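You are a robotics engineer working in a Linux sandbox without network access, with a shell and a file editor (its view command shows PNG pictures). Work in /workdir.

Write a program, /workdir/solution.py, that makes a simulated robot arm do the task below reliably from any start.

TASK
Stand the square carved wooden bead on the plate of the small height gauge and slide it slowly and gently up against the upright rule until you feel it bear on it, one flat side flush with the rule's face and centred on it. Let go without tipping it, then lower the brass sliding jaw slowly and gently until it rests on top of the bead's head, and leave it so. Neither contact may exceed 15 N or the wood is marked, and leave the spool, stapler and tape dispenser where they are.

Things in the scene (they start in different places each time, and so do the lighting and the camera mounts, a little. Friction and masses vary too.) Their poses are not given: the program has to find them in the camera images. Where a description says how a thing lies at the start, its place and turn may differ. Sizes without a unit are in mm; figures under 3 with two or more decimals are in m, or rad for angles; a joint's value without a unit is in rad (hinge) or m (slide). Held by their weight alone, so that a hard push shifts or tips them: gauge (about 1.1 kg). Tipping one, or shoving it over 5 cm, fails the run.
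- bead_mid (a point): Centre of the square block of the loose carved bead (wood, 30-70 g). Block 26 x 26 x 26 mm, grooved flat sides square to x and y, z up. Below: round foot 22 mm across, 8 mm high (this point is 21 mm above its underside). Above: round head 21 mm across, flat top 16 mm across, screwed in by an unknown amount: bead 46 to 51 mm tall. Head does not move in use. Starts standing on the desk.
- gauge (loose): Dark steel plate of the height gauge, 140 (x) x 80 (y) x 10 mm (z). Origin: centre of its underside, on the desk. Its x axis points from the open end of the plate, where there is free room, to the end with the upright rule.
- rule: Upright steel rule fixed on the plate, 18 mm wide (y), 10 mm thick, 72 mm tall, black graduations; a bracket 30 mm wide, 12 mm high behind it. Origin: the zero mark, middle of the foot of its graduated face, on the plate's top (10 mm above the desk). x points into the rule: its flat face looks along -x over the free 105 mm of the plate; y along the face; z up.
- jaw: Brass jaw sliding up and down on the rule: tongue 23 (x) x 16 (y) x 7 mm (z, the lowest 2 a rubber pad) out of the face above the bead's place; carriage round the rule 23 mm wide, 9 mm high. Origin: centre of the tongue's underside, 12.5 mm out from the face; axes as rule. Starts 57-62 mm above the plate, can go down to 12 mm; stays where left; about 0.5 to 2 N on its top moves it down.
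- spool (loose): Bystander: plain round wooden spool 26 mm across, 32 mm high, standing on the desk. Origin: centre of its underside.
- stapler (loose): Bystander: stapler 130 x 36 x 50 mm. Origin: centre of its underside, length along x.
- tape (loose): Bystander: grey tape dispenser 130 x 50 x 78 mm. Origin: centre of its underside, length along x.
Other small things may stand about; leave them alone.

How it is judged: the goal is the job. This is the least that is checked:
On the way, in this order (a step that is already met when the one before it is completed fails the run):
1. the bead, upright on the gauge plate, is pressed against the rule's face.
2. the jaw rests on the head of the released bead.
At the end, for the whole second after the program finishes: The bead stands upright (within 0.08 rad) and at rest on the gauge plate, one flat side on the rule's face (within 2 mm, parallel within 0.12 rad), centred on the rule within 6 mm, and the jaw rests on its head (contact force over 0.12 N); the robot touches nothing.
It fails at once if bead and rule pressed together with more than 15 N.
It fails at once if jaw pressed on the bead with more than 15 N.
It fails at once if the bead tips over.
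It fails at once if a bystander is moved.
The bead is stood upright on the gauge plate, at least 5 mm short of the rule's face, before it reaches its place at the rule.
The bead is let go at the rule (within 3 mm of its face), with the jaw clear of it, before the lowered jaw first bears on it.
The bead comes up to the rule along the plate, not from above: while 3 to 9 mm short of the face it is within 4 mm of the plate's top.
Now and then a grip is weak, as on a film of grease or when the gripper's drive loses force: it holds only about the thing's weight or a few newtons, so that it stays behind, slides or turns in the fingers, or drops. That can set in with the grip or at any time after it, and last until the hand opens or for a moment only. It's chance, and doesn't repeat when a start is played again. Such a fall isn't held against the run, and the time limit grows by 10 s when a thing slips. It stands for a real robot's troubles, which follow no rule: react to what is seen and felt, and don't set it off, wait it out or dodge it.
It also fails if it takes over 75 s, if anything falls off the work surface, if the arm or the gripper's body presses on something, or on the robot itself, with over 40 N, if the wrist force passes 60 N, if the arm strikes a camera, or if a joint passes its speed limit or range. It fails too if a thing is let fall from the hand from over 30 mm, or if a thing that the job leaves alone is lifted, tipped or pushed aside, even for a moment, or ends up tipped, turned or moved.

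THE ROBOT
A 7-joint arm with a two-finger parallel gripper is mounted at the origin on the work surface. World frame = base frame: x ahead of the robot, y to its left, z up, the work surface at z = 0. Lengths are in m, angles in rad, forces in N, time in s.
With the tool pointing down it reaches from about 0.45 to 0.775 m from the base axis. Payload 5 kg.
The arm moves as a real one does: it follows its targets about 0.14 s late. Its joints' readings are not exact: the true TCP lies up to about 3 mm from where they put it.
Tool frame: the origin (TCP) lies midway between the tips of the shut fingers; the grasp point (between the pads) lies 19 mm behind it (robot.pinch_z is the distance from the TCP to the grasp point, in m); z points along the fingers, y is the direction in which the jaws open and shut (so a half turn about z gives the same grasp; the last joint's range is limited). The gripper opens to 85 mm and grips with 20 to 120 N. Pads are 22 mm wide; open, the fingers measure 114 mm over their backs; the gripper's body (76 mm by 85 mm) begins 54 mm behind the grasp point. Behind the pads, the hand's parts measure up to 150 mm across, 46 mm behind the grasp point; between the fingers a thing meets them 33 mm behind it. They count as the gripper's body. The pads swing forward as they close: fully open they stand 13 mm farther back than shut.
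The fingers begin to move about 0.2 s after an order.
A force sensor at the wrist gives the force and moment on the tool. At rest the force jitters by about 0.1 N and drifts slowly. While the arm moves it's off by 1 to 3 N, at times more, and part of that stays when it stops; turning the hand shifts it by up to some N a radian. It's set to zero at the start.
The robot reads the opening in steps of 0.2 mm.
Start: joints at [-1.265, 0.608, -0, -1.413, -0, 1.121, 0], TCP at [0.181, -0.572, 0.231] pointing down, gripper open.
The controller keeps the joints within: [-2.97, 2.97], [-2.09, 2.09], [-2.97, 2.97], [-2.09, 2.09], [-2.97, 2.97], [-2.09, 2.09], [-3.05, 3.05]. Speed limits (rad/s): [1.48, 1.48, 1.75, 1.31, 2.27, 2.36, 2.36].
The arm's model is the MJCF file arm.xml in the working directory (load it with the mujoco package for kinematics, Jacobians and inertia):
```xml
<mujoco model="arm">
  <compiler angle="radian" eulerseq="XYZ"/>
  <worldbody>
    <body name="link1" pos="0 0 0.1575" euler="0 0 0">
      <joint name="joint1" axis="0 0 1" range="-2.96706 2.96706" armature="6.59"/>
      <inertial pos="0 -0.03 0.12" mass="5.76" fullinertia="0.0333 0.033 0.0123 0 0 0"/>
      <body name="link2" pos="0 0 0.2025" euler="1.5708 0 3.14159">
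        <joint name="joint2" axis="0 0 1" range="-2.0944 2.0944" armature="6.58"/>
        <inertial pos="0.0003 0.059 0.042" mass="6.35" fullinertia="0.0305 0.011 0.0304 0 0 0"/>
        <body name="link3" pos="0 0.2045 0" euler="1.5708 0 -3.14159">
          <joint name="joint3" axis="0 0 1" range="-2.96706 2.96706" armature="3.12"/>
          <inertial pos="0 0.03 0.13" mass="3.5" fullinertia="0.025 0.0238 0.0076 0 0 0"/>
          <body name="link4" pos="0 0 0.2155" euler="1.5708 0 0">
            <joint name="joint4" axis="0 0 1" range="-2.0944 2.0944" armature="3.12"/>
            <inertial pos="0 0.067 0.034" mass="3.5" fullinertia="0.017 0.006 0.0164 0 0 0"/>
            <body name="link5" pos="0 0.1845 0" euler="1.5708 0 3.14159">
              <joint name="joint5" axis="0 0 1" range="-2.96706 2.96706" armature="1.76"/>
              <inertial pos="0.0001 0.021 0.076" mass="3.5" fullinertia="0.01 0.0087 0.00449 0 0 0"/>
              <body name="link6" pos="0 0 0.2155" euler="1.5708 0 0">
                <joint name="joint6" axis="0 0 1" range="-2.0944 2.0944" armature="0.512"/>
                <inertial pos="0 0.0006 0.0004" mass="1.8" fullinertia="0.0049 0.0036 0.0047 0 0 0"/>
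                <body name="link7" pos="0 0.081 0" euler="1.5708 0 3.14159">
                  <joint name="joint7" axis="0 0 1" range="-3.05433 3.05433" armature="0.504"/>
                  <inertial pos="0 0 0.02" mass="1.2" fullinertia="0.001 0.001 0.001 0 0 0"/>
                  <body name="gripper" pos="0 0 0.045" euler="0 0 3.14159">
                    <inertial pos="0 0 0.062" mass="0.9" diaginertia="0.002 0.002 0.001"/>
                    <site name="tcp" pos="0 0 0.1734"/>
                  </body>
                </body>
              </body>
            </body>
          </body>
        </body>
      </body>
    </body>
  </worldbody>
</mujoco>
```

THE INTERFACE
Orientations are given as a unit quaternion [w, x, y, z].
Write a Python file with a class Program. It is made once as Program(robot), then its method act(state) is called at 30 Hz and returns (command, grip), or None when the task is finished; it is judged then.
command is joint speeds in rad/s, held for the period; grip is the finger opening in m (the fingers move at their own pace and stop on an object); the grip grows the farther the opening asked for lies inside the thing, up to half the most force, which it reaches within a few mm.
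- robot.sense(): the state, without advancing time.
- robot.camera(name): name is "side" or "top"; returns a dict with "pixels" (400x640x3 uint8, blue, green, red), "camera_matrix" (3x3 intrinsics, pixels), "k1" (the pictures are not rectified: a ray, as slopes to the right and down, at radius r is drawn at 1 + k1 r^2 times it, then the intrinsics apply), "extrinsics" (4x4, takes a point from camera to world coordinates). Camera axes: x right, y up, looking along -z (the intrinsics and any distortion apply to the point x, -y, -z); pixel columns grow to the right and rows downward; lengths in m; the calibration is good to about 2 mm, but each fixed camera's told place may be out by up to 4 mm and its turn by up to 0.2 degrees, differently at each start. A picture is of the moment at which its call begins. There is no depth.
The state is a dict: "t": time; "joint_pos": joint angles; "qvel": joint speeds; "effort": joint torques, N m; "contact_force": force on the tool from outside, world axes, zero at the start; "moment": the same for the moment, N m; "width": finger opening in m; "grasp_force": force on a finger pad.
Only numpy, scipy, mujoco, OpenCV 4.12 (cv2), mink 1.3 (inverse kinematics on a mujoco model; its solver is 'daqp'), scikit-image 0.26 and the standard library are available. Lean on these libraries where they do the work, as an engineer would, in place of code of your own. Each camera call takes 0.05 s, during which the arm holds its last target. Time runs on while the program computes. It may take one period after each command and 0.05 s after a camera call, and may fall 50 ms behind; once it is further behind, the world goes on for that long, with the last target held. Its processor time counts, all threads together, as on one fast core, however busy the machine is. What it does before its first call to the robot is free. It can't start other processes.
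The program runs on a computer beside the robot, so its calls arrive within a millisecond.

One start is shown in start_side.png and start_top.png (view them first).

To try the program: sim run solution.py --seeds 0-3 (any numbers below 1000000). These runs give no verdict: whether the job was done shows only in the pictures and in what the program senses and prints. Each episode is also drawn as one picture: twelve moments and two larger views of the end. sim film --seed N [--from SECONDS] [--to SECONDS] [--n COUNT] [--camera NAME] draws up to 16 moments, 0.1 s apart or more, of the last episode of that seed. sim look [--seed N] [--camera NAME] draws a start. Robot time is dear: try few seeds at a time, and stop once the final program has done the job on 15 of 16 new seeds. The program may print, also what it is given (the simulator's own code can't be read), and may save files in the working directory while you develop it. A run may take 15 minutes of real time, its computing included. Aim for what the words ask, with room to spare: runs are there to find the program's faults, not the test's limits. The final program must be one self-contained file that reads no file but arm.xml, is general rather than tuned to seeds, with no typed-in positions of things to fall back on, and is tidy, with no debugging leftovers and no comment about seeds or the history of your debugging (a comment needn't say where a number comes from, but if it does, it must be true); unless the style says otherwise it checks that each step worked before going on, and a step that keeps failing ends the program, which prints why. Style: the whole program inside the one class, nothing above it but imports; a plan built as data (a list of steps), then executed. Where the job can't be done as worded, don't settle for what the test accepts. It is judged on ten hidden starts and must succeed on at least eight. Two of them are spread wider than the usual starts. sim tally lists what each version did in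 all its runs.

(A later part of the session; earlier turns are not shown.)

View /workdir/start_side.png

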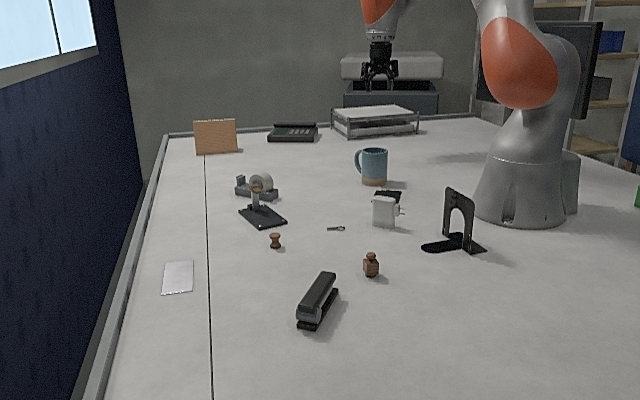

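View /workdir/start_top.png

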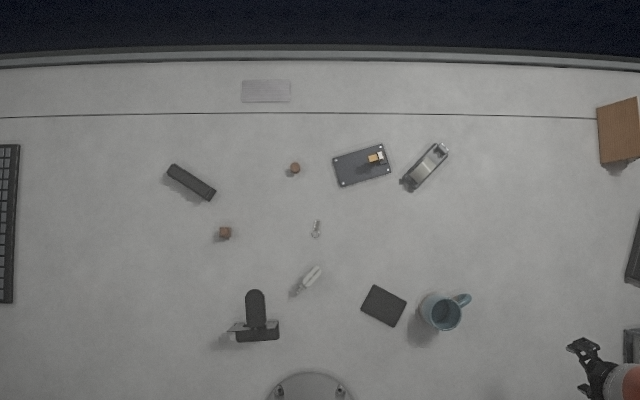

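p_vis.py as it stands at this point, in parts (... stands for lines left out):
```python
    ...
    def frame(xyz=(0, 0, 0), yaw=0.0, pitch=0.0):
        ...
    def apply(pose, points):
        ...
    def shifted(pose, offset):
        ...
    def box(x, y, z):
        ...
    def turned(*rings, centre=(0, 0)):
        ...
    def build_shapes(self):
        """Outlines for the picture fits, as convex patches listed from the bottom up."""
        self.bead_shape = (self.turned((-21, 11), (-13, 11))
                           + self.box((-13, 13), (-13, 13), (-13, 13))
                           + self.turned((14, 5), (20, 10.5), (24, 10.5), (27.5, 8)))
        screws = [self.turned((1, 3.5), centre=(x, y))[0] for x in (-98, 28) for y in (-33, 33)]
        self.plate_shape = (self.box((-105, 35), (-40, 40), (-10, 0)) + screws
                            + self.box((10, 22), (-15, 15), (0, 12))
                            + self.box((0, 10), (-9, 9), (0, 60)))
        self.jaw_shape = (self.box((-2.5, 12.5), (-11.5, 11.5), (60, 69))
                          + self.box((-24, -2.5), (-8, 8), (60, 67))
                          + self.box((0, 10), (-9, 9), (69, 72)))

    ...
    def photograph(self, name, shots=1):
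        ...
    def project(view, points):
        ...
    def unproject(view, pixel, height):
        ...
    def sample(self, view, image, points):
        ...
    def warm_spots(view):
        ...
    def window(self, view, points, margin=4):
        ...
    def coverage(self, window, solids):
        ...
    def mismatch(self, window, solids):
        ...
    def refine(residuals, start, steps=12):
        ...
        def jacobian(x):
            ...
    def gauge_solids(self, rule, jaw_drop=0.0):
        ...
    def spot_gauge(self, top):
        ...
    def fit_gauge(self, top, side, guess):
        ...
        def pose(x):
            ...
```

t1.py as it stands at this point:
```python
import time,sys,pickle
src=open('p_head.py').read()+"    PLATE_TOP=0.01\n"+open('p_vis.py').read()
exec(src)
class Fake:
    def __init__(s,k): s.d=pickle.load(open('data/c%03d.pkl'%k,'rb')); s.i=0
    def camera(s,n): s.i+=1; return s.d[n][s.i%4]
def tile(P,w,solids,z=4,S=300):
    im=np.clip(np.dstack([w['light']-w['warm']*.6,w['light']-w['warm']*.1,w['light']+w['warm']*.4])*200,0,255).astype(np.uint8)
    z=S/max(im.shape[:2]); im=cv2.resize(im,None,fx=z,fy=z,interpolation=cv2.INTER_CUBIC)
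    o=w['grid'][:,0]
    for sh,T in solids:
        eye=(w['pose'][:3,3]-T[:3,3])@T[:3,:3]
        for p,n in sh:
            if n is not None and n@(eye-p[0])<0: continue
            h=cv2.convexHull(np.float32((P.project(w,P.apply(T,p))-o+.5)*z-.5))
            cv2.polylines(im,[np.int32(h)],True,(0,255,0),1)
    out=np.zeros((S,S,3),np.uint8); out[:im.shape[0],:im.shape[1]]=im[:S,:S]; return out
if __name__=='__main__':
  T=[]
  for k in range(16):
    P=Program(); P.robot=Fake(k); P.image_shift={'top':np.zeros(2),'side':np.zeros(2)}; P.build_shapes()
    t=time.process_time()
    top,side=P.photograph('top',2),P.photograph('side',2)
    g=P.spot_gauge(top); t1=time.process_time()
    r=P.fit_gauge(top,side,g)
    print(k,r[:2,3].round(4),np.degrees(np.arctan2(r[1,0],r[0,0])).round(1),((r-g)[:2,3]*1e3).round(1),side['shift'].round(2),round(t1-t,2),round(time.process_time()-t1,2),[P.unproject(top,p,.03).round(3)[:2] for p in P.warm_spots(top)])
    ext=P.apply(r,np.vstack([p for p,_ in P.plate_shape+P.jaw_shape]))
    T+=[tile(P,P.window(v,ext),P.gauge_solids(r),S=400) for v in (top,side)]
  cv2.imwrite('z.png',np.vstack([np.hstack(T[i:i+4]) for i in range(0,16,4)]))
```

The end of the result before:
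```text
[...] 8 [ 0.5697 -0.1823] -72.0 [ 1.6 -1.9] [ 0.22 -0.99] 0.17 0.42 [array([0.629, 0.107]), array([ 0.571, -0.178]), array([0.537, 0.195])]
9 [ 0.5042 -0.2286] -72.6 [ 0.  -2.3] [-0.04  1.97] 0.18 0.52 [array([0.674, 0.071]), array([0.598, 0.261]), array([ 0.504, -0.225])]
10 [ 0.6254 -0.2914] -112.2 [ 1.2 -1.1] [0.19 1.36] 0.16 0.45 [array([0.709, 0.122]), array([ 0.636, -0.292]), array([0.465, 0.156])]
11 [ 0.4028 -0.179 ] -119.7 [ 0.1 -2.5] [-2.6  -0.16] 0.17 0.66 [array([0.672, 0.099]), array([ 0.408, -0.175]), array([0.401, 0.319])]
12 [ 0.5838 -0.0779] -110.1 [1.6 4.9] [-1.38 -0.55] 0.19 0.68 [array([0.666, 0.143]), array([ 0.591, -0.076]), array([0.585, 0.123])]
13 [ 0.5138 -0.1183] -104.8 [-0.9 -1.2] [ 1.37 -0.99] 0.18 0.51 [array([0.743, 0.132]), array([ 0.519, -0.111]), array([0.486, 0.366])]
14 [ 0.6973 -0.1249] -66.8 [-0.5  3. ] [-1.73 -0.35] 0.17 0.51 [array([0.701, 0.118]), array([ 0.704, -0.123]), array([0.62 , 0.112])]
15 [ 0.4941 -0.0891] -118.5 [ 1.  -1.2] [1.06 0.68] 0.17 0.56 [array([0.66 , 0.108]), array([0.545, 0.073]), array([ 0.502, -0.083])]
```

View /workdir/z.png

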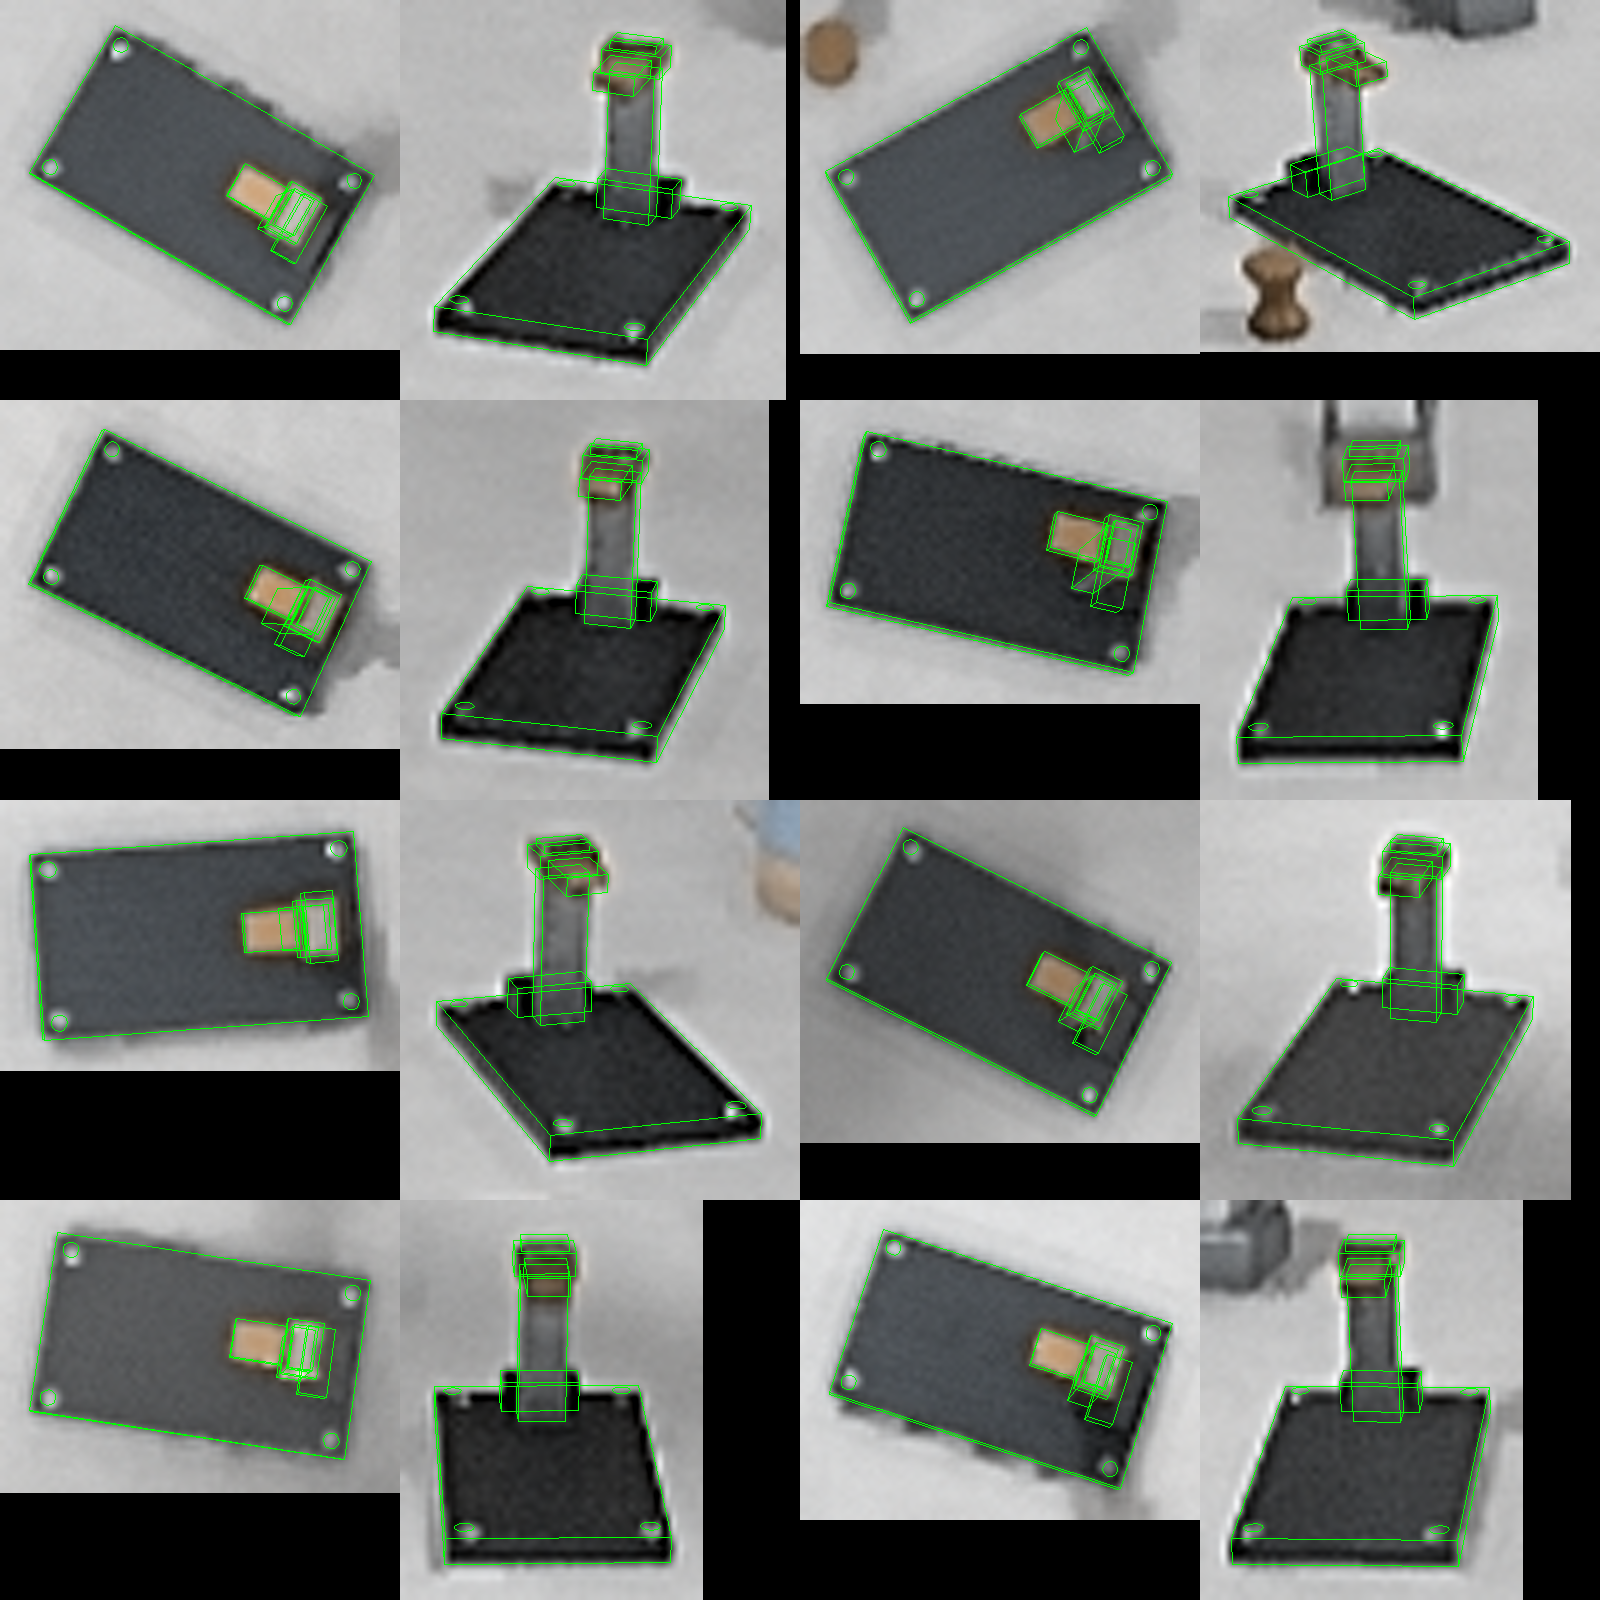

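```bash
cd /workdir; sed -i 's/for x in (-98, 28) for y in (-33, 33)/for x in (-97, 27) for y in (-32, 32)/' p_vis.py
python3 - <<'E'
s=open('p_vis.py').read()
s=s.replace('''        screws =''','''        self.spool_shape = self.turned((-21, 13), (-16, 13), (-5, 7)) + self.turned((-5, 7), (6, 13), (11, 13))
        screws =''')
s+='''
    def fit_bead(self, views, guesses, scene, shape=None):
        """Pose and misfit of a bead resting on a level surface, refined from the best of the guesses.

        scene(solid) lists that solid together with whatever else shows near it.
        """
        shape = shape or self.bead_shape
        reach = guesses[0][:3, 3] + 0.022 * np.vstack([np.eye(3), -np.eye(3)])
        extent = np.vstack([reach] + [self.apply(g, [(0, 0, 0.032)]) for g in guesses])
        above, beside = (self.window(view, extent) for view in views)

        def residuals(pose, shift=(0, 0)):
            solids = scene((shape, pose))
            return np.r_[self.mismatch(above, solids),
                         0.6 * self.mismatch(dict(beside, shift=beside["shift"] + shift), solids), shift]

        def pose(x):
            return self.frame(guess[:3, 3] + (x[0] / 1000, x[1] / 1000, 0), x[2] / 15) @ turn

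        guess = min(guesses, key=lambda g: np.abs(residuals(g)).sum())
        turn = self.shifted(guess, -guess[:3, 3])
        x, cost = self.refine(lambda x: residuals(pose(x), x[3:] / 2), np.zeros(5))
        return pose(x), cost

    def spot_bead(self, views):
        """The standing bead: the wooden thing on the desk that looks most unlike a spool."""
        best, best_lead = None, 0.0
        for pixel in self.warm_spots(views[0]):
            centre = self.unproject(views[0], pixel, 0.034) - (0, 0, 0.034 - self.BEAD_MID)
            local = self.apply(np.linalg.inv(self.rule), centre)
            if self.over_plate(local) or not 0.25 < np.hypot(*centre[:2]) < 0.85:
                continue
            guesses = [self.frame(centre, yaw) for yaw in np.arange(6) * np.pi / 12]
            pose, as_bead = self.fit_bead(views, guesses, lambda solid: [solid])
            _, as_spool = self.fit_bead(views, guesses[:1], lambda solid: [solid], self.spool_shape)
            print(centre.round(3),pose[:2,3].round(4),np.degrees(np.arctan2(pose[1,0],pose[0,0])).round(1),round(as_bead),round(as_spool))
            if as_spool - as_bead > best_lead:
                best, best_lead = pose, as_spool - as_bead
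        return best

    @staticmethod
    def over_plate(local, margin=0.0):
        """Whether points given in the rule's frame lie over the plate."""
        return (np.abs(local[..., 0] + 0.035) < 0.07 + margin) & (np.abs(local[..., 1]) < 0.04 + margin)

    def map_clutter(self, views):
        """Points that both cameras see as part of some thing, leaving out the bead and the gauge."""
        masks = []
        for view in views:
            level = np.log(cv2.medianBlur(view["light"], 5).clip(0) + 0.07)
            edges = np.uint8(cv2.morphologyEx(level, cv2.MORPH_GRADIENT, np.ones((3, 3))) > 0.07)
            closed = cv2.morphologyEx(edges, cv2.MORPH_CLOSE, np.ones((5, 5)))
            masks.append(remove_small_holes(closed > 0, max_size=2500))
        points = np.mgrid[0.18:0.95:0.006, -0.55:0.6:0.006, 0.018:0.16:0.008].reshape(3, -1).T
        for view, mask in zip(views, masks):
            points = points[self.sample(view, mask, points)]
        own = (self.over_plate(self.apply(np.linalg.inv(self.rule), points), 0.015)
               | (np.linalg.norm(points[:, :2] - self.bead[:2, 3], axis=1) < 0.032))
        return cKDTree(points[~own])
'''
open('p_vis.py','w').write(s)
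E
sed -i 's/PLATE_TOP=0.01/PLATE_TOP=0.01;BEAD_MID=0.021/' t1.py
cat > t2.py <<'E'
from t1 import *
T=[];M=[]
for k in range(16):
    P=Program(); P.robot=Fake(k); P.image_shift={'top':np.zeros(2),'side':np.zeros(2)}; P.build_shapes()
    V=P.photograph('top',2),P.photograph('side',2)
    P.rule=P.fit_gauge(*V,P.spot_gauge(V[0])); t=time.process_time()
    print(k);b=P.bead=P.spot_bead(V); t1=time.process_time()
    c=P.map_clutter(V).data
    print('   t',round(t1-t,2),round(time.process_time()-t1,2),len(c))
    ext=b[:3,3]+.032*np.vstack([np.eye(3),-np.eye(3)])
    T+=[tile(P,P.window(v,ext),[(P.bead_shape,b)],S=240) for v in V]
    h=np.zeros((130,193)); np.maximum.at(h,(np.int32((.95-c[:,0])/.006),np.int32((.6-c[:,1])/.006-.01)),c[:,2])
    h=cv2.applyColorMap(np.uint8(h/.16*255),cv2.COLORMAP_JET); cv2.circle(h,(int((.6-b[1,3])/.006),int((.95-b[0,3])/.006)),2,(255,255,255),-1)
    M.append(cv2.resize(h,None,fx=2.4,fy=2.4,interpolation=0))
cv2.imwrite('z.png',np.vstack([np.hstack(T[i:i+8]) for i in range(0,32,8)]))
cv2.imwrite('z2.png',np.vstack([np.hstack(M[i:i+4]) for i in range(0,16,4)]))
E
python3 t2.py
```

View /workdir/z.png

View /workdir/z2.png

```text
0
[0.722 0.102 0.021] [0.7225 0.1025] 81.1 875 492
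[0.594 0.292 0.021] [0.5956 0.2933] 47.7 1028 2693
   t 0.63 0.74 28079
1
[0.714 0.003 0.021] [0.7143 0.0027] 75.8 1425 1218
[0.496 0.127 0.021] [0.497 0.127] 17.4 791 1710
   t 0.48 0.67 33765
2
[0.691 0.117 0.021] [0.691  0.1168] 77.5 981 593
[0.526 0.265 0.021] [0.5263 0.2665] 63.7 809 2030
   t 0.56 0.63 20459
3
[0.683 0.104 0.021] [0.6835 0.1042] 77.8 756 427
[0.551 0.256 0.021] [0.5513 0.2568] 28.2 757 2065
   t 0.5 0.6 33870
4
[0.721 0.05  0.021] [0.7213 0.0498] 84.0 783 489
[0.366 0.21  0.021] [0.3654 0.2114] 46.4 733 1812
   t 0.55 0.62 29958
5
[0.731 0.076 0.021] [0.7317 0.0755] 66.2 655 324
[0.526 0.273 0.021] [0.5265 0.2741] 14.9 692 1719
   t 0.52 0.61 28436
6
[0.719 0.005 0.021] [0.7202 0.0047] 79.8 693 367
[0.56  0.222 0.021] [0.5609 0.2235] 56.9 784 1827
   t 0.52 0.59 31868
7
[0.671 0.06  0.021] [0.6715 0.0596] 68.8 833 502
[0.479 0.336 0.021] [0.4792 0.3376] 80.7 687 1319
   t 0.63 0.67 37443
8
[0.628 0.107 0.021] [0.6282 0.1068] 78.2 546 335
[0.537 0.194 0.021] [0.5373 0.1947] 30.6 401 1093
   t 0.56 0.65 36211
9
[0.674 0.071 0.021] [0.674  0.0706] 78.5 604 381
[0.597 0.26  0.021] [0.5982 0.2617] 29.7 778 1978
   t 0.44 0.69 22888
10
[0.708 0.121 0.021] [0.7091 0.1214] 78.8 605 380
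[0.465 0.155 0.021] [0.4651 0.1555] 65.5 631 1205
   t 0.7 0.63 30316
11
[0.672 0.099 0.021] [0.6719 0.0983] 66.2 458 239
[0.401 0.318 0.021] [0.4008 0.3198] 10.8 559 1476
   t 0.54 0.52 27402
12
[0.665 0.143 0.021] [0.665 0.143] 76.5 854 611
[0.584 0.123 0.021] [0.585  0.1235] 19.4 1107 2103
   t 0.58 0.6 34817
13
[0.742 0.131 0.021] [0.7419 0.1313] 81.2 748 384
[0.486 0.365 0.021] [0.4862 0.3657] 53.8 804 2203
   t 0.63 0.73 30581
14
[0.7   0.117 0.021] [0.6993 0.1175] 81.1 883 602
[0.619 0.112 0.021] [0.62   0.1131] 80.1 782 1449
   t 0.51 0.66 35578
15
[0.66  0.108 0.021] [0.6595 0.1079] 79.1 676 418
[0.544 0.073 0.021] [0.5449 0.0733] 47.8 1245 1892
   t 0.49 0.7 28983
```

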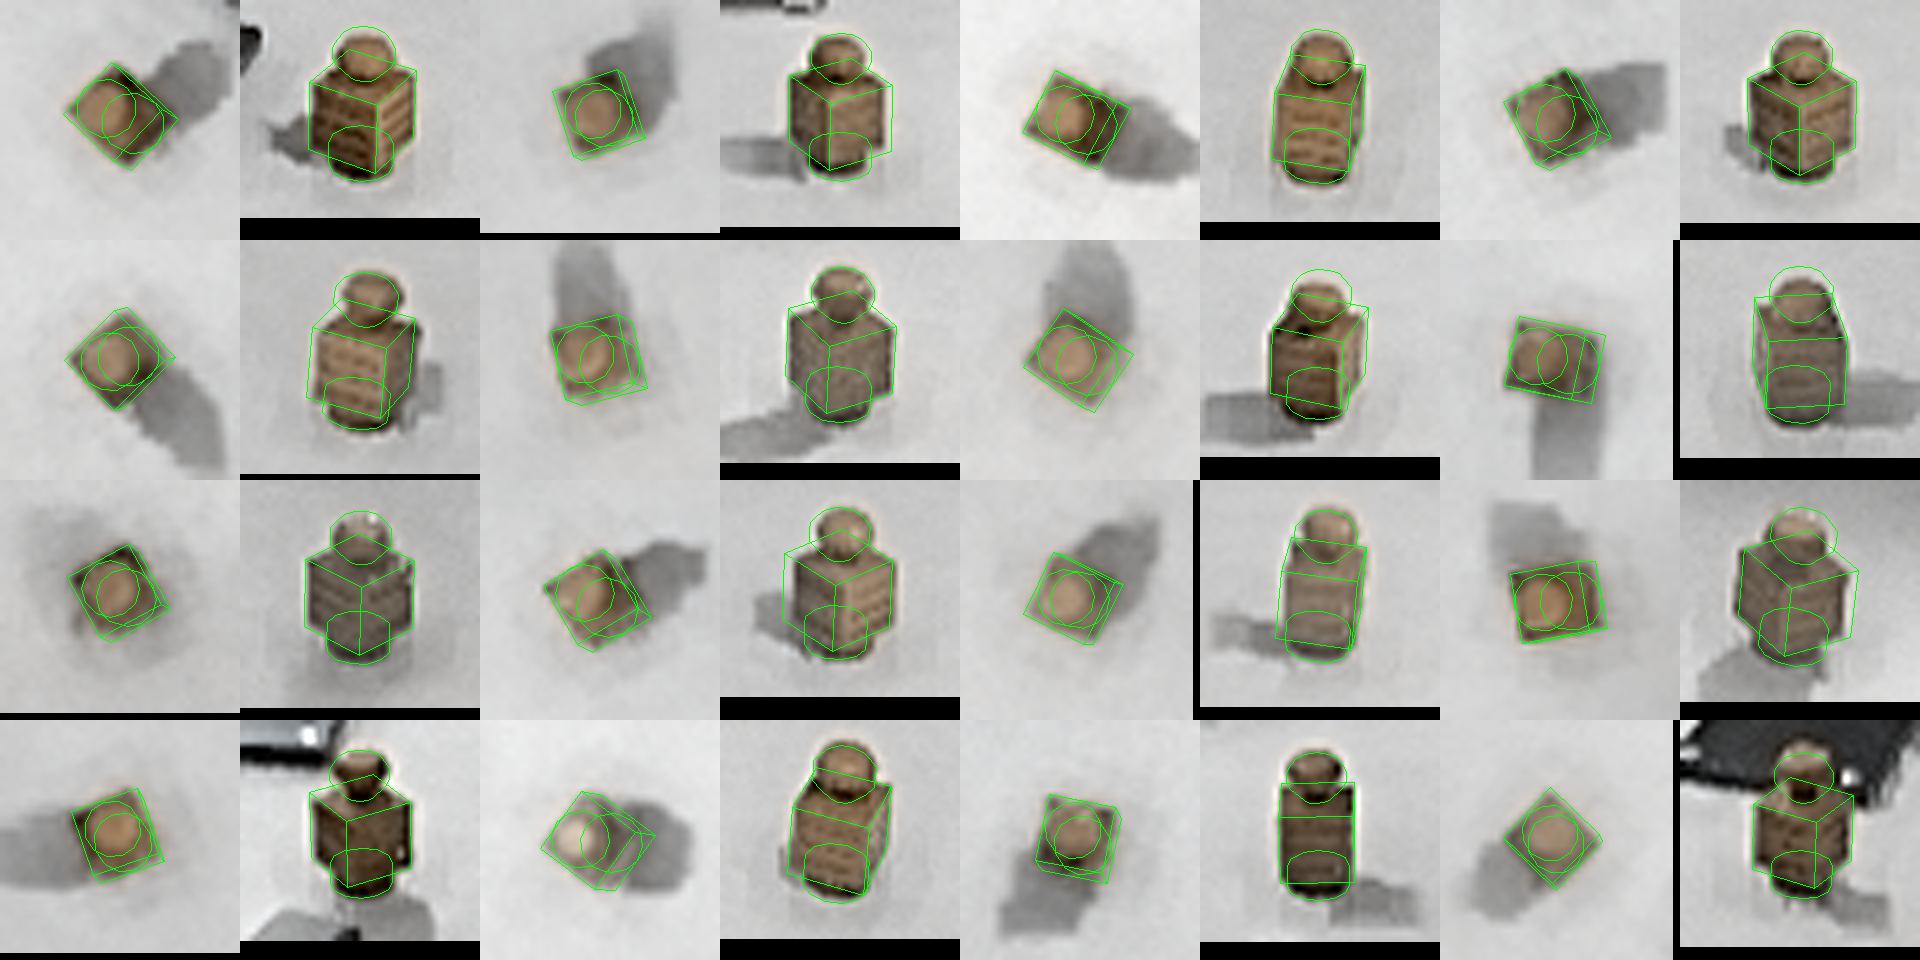

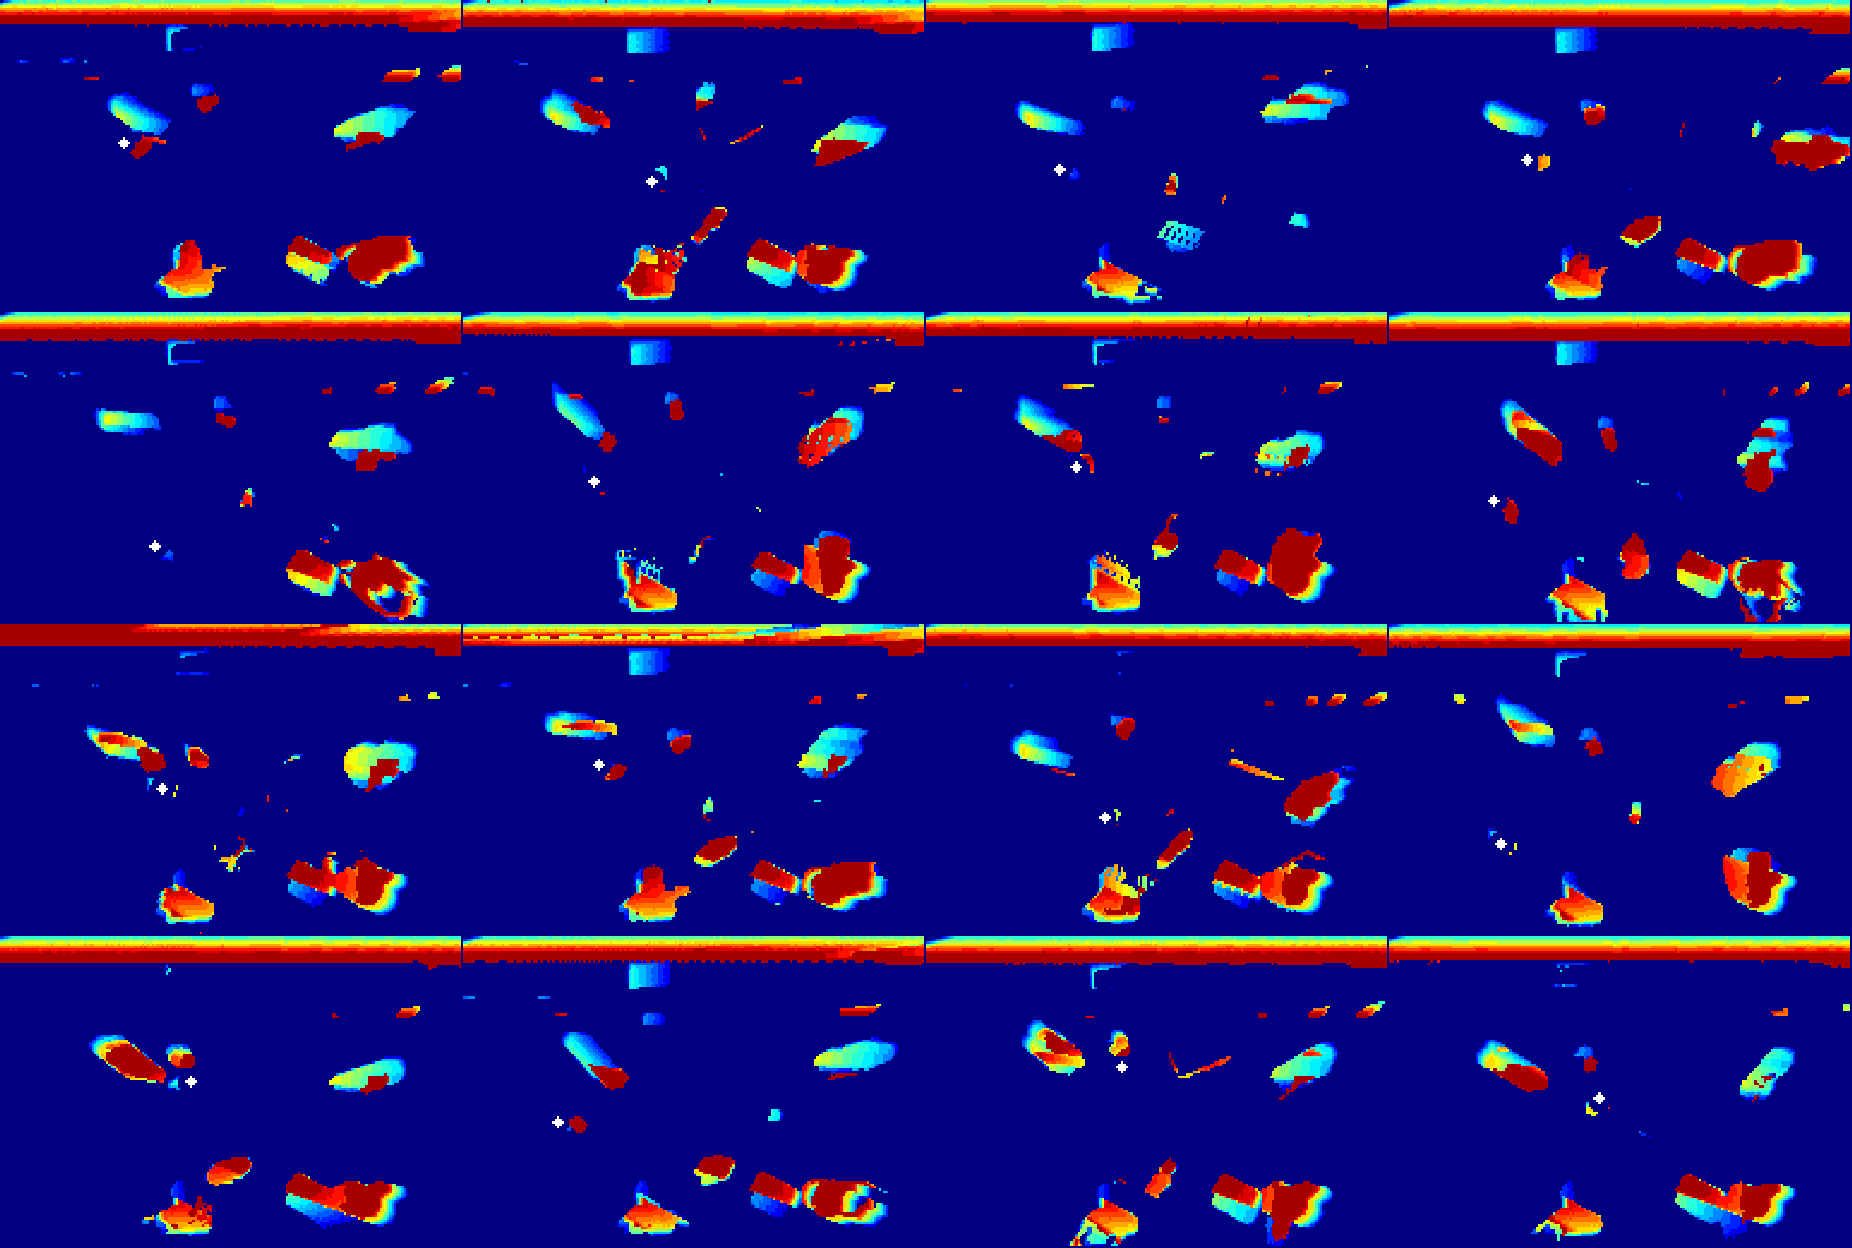

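```bash
cd /workdir; python3 - <<'E'
s=open('p_vis.py').read()
s=s[:s.index('    def map_clutter')]
s=''.join(l for l in s.splitlines(True) if 'print(' not in l)
s=s.replace("best, best_lead = None, 0.0","best, best_lead = None, 0.85").replace("as_spool - as_bead","as_spool / as_bead")
s+='''    def map_clutter(self, views):
        """Columns rising from the desk that both cameras see as part of some thing, bar bead and plate."""
        ground = np.mgrid[0.18:0.9:0.005, -0.55:0.6:0.005, 0:1].reshape(3, -1).T
        ground = ground[~self.over_plate(self.apply(np.linalg.inv(self.rule), ground), 0.015)
                        & (np.linalg.norm(ground[:, :2] - self.bead[:2, 3], axis=1) > 0.03)]
        masks = []
        for view in views:
            level = np.log(cv2.medianBlur(view["light"], 3).clip(0) + 0.07)
            edges = np.uint8(cv2.morphologyEx(level, cv2.MORPH_GRADIENT, np.ones((3, 3))) > 0.07)
            closed = cv2.morphologyEx(edges, cv2.MORPH_CLOSE, np.ones((5, 5)))
            filled = np.uint8(remove_small_holes(closed > 0, max_size=2500))
            masks.append(cv2.morphologyEx(filled, cv2.MORPH_OPEN, np.ones((6, 6))) > 0)
        points = [self.apply(self.rule, [(x, 0, z) for x in (-0.015, 0.005) for z in (0.03, 0.05, 0.07)])]
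        for height in np.arange(0.008, 0.15, 0.007):
            for view, mask in zip(views, masks):
                ground = ground[self.sample(view, mask, ground + (0, 0, height))]
            if height > 0.02:
                points.append(ground + (0, 0, height))
        return cKDTree(np.vstack(points))
'''
open('p_vis.py','w').write(s)
E
python3 t2.py | grep ' t ' | head -3
cat > p_init.py <<'E'
    PERIOD = 1 / 30
    PLATE_TOP = 0.010
    BEAD_MID = 0.021
    BEAD_HALF = 0.013
    OPEN, HOLD = 0.056, 0.018
    SET_DOWN = -0.055
    HOVER = 0.15
    SPEED_LIMIT = np.array([1.48, 1.48, 1.75, 1.31, 2.27, 2.36, 2.36])
    # Spheres that enclose the hand and wrist, in the tool frame: y, z, radius (mm).
    HAND = np.array([(side * y, z, r) for side in (-1, 1) for y, z, r in
                     ((33, -12, 13), (33, -30, 13), (42, -50, 16), (55, -72, 18), (52, -98, 20))]
                    + [(0, -70, 22), (0, -120, 45), (0, -155, 45), (0, -200, 52), (0, -250, 60), (0, -300, 85)]) / 1000

    def __init__(self, robot):
        cv2.setNumThreads(1)
        self.robot = robot
        self.model = mujoco.MjModel.from_xml_path("arm.xml")
        self.arm = mink.Configuration(self.model)
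        self.tool_task = mink.FrameTask("tcp", "site", position_cost=1.0, orientation_cost=0.3)
        self.elbow_task = mink.PostureTask(self.model, cost=[0, 0, 2e-3, 0, 0, 0, 0], gain=0.03)
        self.elbow_task.set_target(np.zeros(7))
        self.limits = [mink.ConfigurationLimit(self.model, min_distance_from_limits=0.03)]
        self.build_shapes()
        self.image_shift = {"top": np.zeros(2), "side": np.zeros(2)}
        self.state = robot.sense()
        self.home = self.state["joint_pos"].copy()
        self.q = self.home.copy()
        self.grip = self.OPEN
        self.script = self.execute()

    def act(self, state):
        self.state = state
        speeds = next(self.script, None)
        return None if speeds is None else (speeds, self.grip)

E
cat > p_mot.py <<'E'

    # ------------------------------------------------------------------ kinematics and planning

    def tool_pose(self, q):
        self.arm.update(q)
        return self.arm.get_transform_frame_to_world("tcp", "site").as_matrix()

    def solve(self, pose, q, rounds):
        """Joint angles near q that put the tool at the pose."""
        self.arm.update(q)
        self.tool_task.set_target(mink.SE3.from_matrix(pose))
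        for _ in range(rounds):
            step = mink.solve_ik(self.arm, [self.tool_task, self.elbow_task], 1.0, "daqp",
                                 damping=1e-5, limits=self.limits)
            self.arm.integrate_inplace(step / max(1.0, np.abs(step).max() / 0.4), 1.0)
        return self.arm.q

    @staticmethod
    def between(start, end):
        """The straight way from one pose to another, as a function of the share travelled."""
        turn = Slerp([0, 1], Rotation.from_matrix([start[:3, :3], end[:3, :3]]))

        def pose(share):
            out = start + share * (end - start)
            out[:3, :3] = turn(np.clip(share, 0, 1)).as_matrix()
            return out
        return pose

    def route(self, corners, count):
        return [corners[0]] + [way(share) for way in map(self.between, corners, corners[1:])
                               for share in np.arange(1, count + 1) / count]

    def reach(self, poses):
        """Joint angles at the first pose from which the arm can follow them all, or None."""
        first = poses[0]
        wrist = first[:3, 3] - 0.3 * first[:3, 2]
        q = np.r_[np.arctan2(wrist[1], wrist[0]), self.home[1:]]
        across = self.tool_pose(q)[:3, :3].T @ first[:3, 1]
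        q[6] = np.clip(np.arctan2(-across[0], across[1]), -2.9, 2.9)
        start = q = self.solve(first, q, 12)
        for pose in poses:
            q = self.solve(pose, q, 3)
            spare = self.model.jnt_range[:, 1] - np.abs(q)
            if np.abs(self.tool_pose(q) - pose).max() > 0.003 or spare.min() < 0.05 or q[5] < 0.25:
                return None
        return start

    def clearance(self, poses, spheres):
        """The least gap between the clutter and spheres (x, y, z, radius) carried through the poses."""
        centres = np.array([self.apply(pose, spheres[:, :3]) for pose in poses])
        return (self.clutter.query(centres, distance_upper_bound=0.12)[0] - spheres[:, 3]).min()

    def hand_on_bead(self, lean, flip, depth):
        """The tool's pose in the bead's frame: leaning back from +x, tips past the block's centre."""
        return self.frame(pitch=np.pi - lean) @ self.frame((0, 0, depth), yaw=np.pi * flip)

    def on_plate(self, x):
        return self.rule @ self.frame((x, 0, self.BEAD_MID))

    def plan_grasp(self):
        """Choose the sides to grip, the hand's lean and the carrying height."""
        hand = np.c_[np.zeros(len(self.HAND)), self.HAND]
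        body = np.array([(0, 0, -0.008, 0.018), (0, 0, 0.012, 0.018)])
        goal = self.on_plate(self.SET_DOWN)
        options = []
        for quarter, lean in itertools.product(range(4), np.radians([45, 37, 30, 55])):
            bead = self.bead @ self.frame(yaw=quarter * np.pi / 2)
            grasp = self.hand_on_bead(lean, 0, 0.007)
            turn = Rotation.from_matrix(bead[:3, :3].T @ goal[:3, :3]).magnitude()
            room = self.clearance([p @ grasp for p in (bead, self.shifted(bead, (0, 0, 0.03)), goal)], hand)
            options.append((0.3 * turn + 2 * abs(lean - np.pi / 4) + 100 * max(0, 0.015 - room), bead, lean,room))
        for _, bead, lean,room in sorted(options, key=lambda option: option[0]):
            grasp = self.hand_on_bead(lean, 0, 0.007)
            for height in (0.043, 0.065, 0.09, 0.12, 0.16):
                corners = [self.shifted(p, (0, 0, height - p[2, 3])) for p in (bead, goal)]
                way = self.route(corners, 14)
                if min(self.clearance(way, body), self.clearance([p @ grasp for p in way], hand)) > min(0.01,room):
                    break
            way = ([self.shifted(bead, (0, 0, self.HOVER - bead[2, 3])), bead] + self.route(corners, 6)
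                   + [self.on_plate(self.SET_DOWN - 0.01), self.on_plate(0)])
            found = []
            for flip in (0, 1):
                grasp = self.hand_on_bead(lean, flip, 0.007)
                q = self.reach([p @ grasp for p in way])
                if q is not None:
                    found.append((abs(q[6] - self.q[6]), flip, q, grasp))
            if found:
                print('lean',np.degrees(lean),'room',room,'height',height,'yaw',np.degrees(np.arctan2(bead[1,0],bead[0,0])),min(found)[2].round(2))
                return (bead, height) + min(found)[2:]
        return None

    # ------------------------------------------------------------------ motion

    def send(self, q):
        """The joint speeds that bring the arm's target to q, kept well inside the limits."""
        speeds = (q - self.q) / self.PERIOD
        speeds /= max(1.0, np.abs(speeds / self.SPEED_LIMIT).max() / 0.75)
        self.q = self.q + speeds * self.PERIOD
        return speeds

    def track(self, pose):
        return self.send(self.solve(pose, self.q, 2))

    def wait(self, seconds):
        for _ in range(round(seconds / self.PERIOD)):
            yield np.zeros(7)

    def ease(self, seconds):
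        share = np.linspace(0, 1, int(seconds / self.PERIOD) + 2)[1:]
        return share ** 3 * (10 - 15 * share + 6 * share ** 2)

    def swing(self, q):
        start = self.q
        for share in self.ease(max(0.8, 2.8 * np.abs((q - start) / self.SPEED_LIMIT).max())):
            yield self.send(start + share * (q - start))

    def move(self, pose, speed=0.12, held=np.eye(4)):
        """Move in a straight line; held is the tool's pose in the frame that is steered."""
        start = self.tool_pose(self.q) @ np.linalg.inv(held)
        way = self.between(start, pose)
        angle = Rotation.from_matrix(start[:3, :3].T @ pose[:3, :3]).magnitude()
        for share in self.ease(0.35 + max(np.linalg.norm((pose - start)[:3, 3]) / speed, angle / 0.7)):
            yield self.track(way(share) @ held)

    def feel(self, seconds=0.25):
        """The mean force on the resting tool."""
        forces = []
        for speeds in self.wait(seconds):
            yield speeds
            forces.append(self.state["contact_force"])
        return np.mean(forces, axis=0)
E
cat > p_exp.py <<'E'

    def creep(self,d,speed,limit,thr):
        yield from self.wait(.3)
        f0=yield from self.feel()
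        p=self.tool_pose(self.q); s=0
        while s<limit and -(self.state['contact_force']-f0)@d<thr:
            s+=speed*self.PERIOD
            yield self.track(self.shifted(p,d*s))
        print(self.tag,'s',s,'t',self.state['t'])
        yield from self.wait(.6)
    def snap(self,n):
        self.snaps[n]=dict(q=self.state['joint_pos'],w=self.state['width'],**{c:[self.robot.camera(c)] for c in ('top','side')})
    def execute(self):
        import pickle,os
        self.L=[];self.snaps={};self.tag=''
        for v in self.ex():
            s=self.state
            self.L.append((self.tag,s,self.q.copy(),self.tool_pose(s['joint_pos'])[:3,3],self.tool_pose(self.q)[:3,3]))
            yield v
        pickle.dump((self.L,self.snaps,self.rule,self.bead,self.grasp,self.image_shift),open('logs/e%03d.pkl'%len(os.listdir('logs')),'wb'))
    def ex(self):
        V=self.photograph('top',2),self.photograph('side',2)
        self.rule=self.fit_gauge(*V,self.spot_gauge(V[0])); self.bead=self.spot_bead(V); self.clutter=self.map_clutter(V)
        bead,h,q,g=self.plan_grasp(); self.grasp=g
        yield from self.wait(.1); print('t',self.state['t'])
        up=np.array([0,0,1.]);fw=self.rule[:3,0]
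        self.tag='swing'; yield from self.swing(q)
        self.tag='down'; yield from self.move(bead,.1,g)
        self.tag='grip'; self.grip=self.HOLD; yield from self.wait(1.2); print(self.state['width'],self.state['grasp_force'])
        self.tag='lift'; yield from self.move(self.shifted(bead,(0,0,h-bead[2,3])),.08,g)
        S=self.on_plate(self.SET_DOWN)
        self.tag='carry'; yield from self.move(self.shifted(S,(0,0,h-S[2,3])),.15,g)
        yield from self.move(self.shifted(S,(0,0,.005)),.08,g)
        self.tag='touch'; yield from self.creep(-up,.004,.012,2.5)
        self.snap('plate')
        self.tag='raise'; yield from self.move(self.shifted(self.tool_pose(self.q),up*.001),.01)
        self.tag='slide'; yield from self.move(self.shifted(self.tool_pose(self.q),fw*.028),.02)
        self.tag='rule'; yield from self.creep(fw,.004,.025,2.5)
        self.snap('rule')
        self.tag='open'; self.grip=self.OPEN; yield from self.wait(.9)
        P=self.tool_pose(self.q); B=P@np.linalg.inv(g)
        self.tag='back'; yield from self.move(P@self.frame((0,0,-.08)),.1); yield from self.wait(.2)
        self.snap('back')
        self.grip=0
        flip=0 if P[:3,1]@self.rule[:3,1]>0 else 1
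        J=B@self.frame((-.008,0,.060))@self.hand_on_bead(0,flip,0)
        self.tag='over'; yield from self.move(self.shifted(J,up*.03),.1);  yield from self.move(self.shifted(J,-up*.006),.06)
        self.snap('over')
        self.tag='press'; yield from self.creep(-up,.004,.03,5)
        self.tag='up'; yield from self.move(self.shifted(J,up*.07),.08)
        self.snap('up')
        q=self.q.copy();q[0]-=.7
        self.tag='park'; yield from self.swing(q); yield from self.wait(.3)
        self.snap('park')
E
mkdir -p logs; cat p_head.py p_init.py p_vis.py p_mot.py p_exp.py > exp.py; time sim run exp.py --seeds 0-1
```

View /workdir/z2.png

```text
   t 0.58 0.06 14164
   t 0.47 0.07 22157
   t 0.51 0.05 11508
seed 0: ran (41.08 s, 0.28 s of it while the program computed)
  peaks (forces smoothed over 0.04 s; joint_speed as a share of its limit): {'wrist_N': 20.76, 'joint_speed': 0.66}
  printed:
    lean 45.0 room 0.00940888103271493 height 0.065 yaw -42.15899494683152 [ 1.    0.91 -0.35 -1.43 -0.67  0.9  -1.18]
    t 0.5833
    0.025894 7.884487956762314
    touch s 0.01213333333333331 t 16.05
    rule s 0.025066666666666567 t 25.8167
    press s 0.01533333333333329 t 35.85
seed 1: ran (38.0 s, 0.23 s of it while the program computed)
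  peaks (forces smoothed over 0.04 s; joint_speed as a share of its limit): {'wrist_N': 13.24, 'joint_speed': 0.68}
  printed:
    lean 55.0 room 0.008491750172330472 height 0.09 yaw -73.45380260001211 [ 0.92  0.88 -0.32 -1.64 -0.68  1.17 -0.75]
    t 0.5333
    0.024396 59.210773698287085
    touch s 0.005333333333333335 t 13.7
    rule s 0.015199999999999958 t 21.0
    press s 0.02106666666666659 t 32.7
seed 0 drawn, picture: /workdir/pics/film_18_0.png
seed 1 drawn, picture: /workdir/pics/film_18_1.png
2 run

real	2m22.789s
user	0m0.079s
sys	0m0.025s
```

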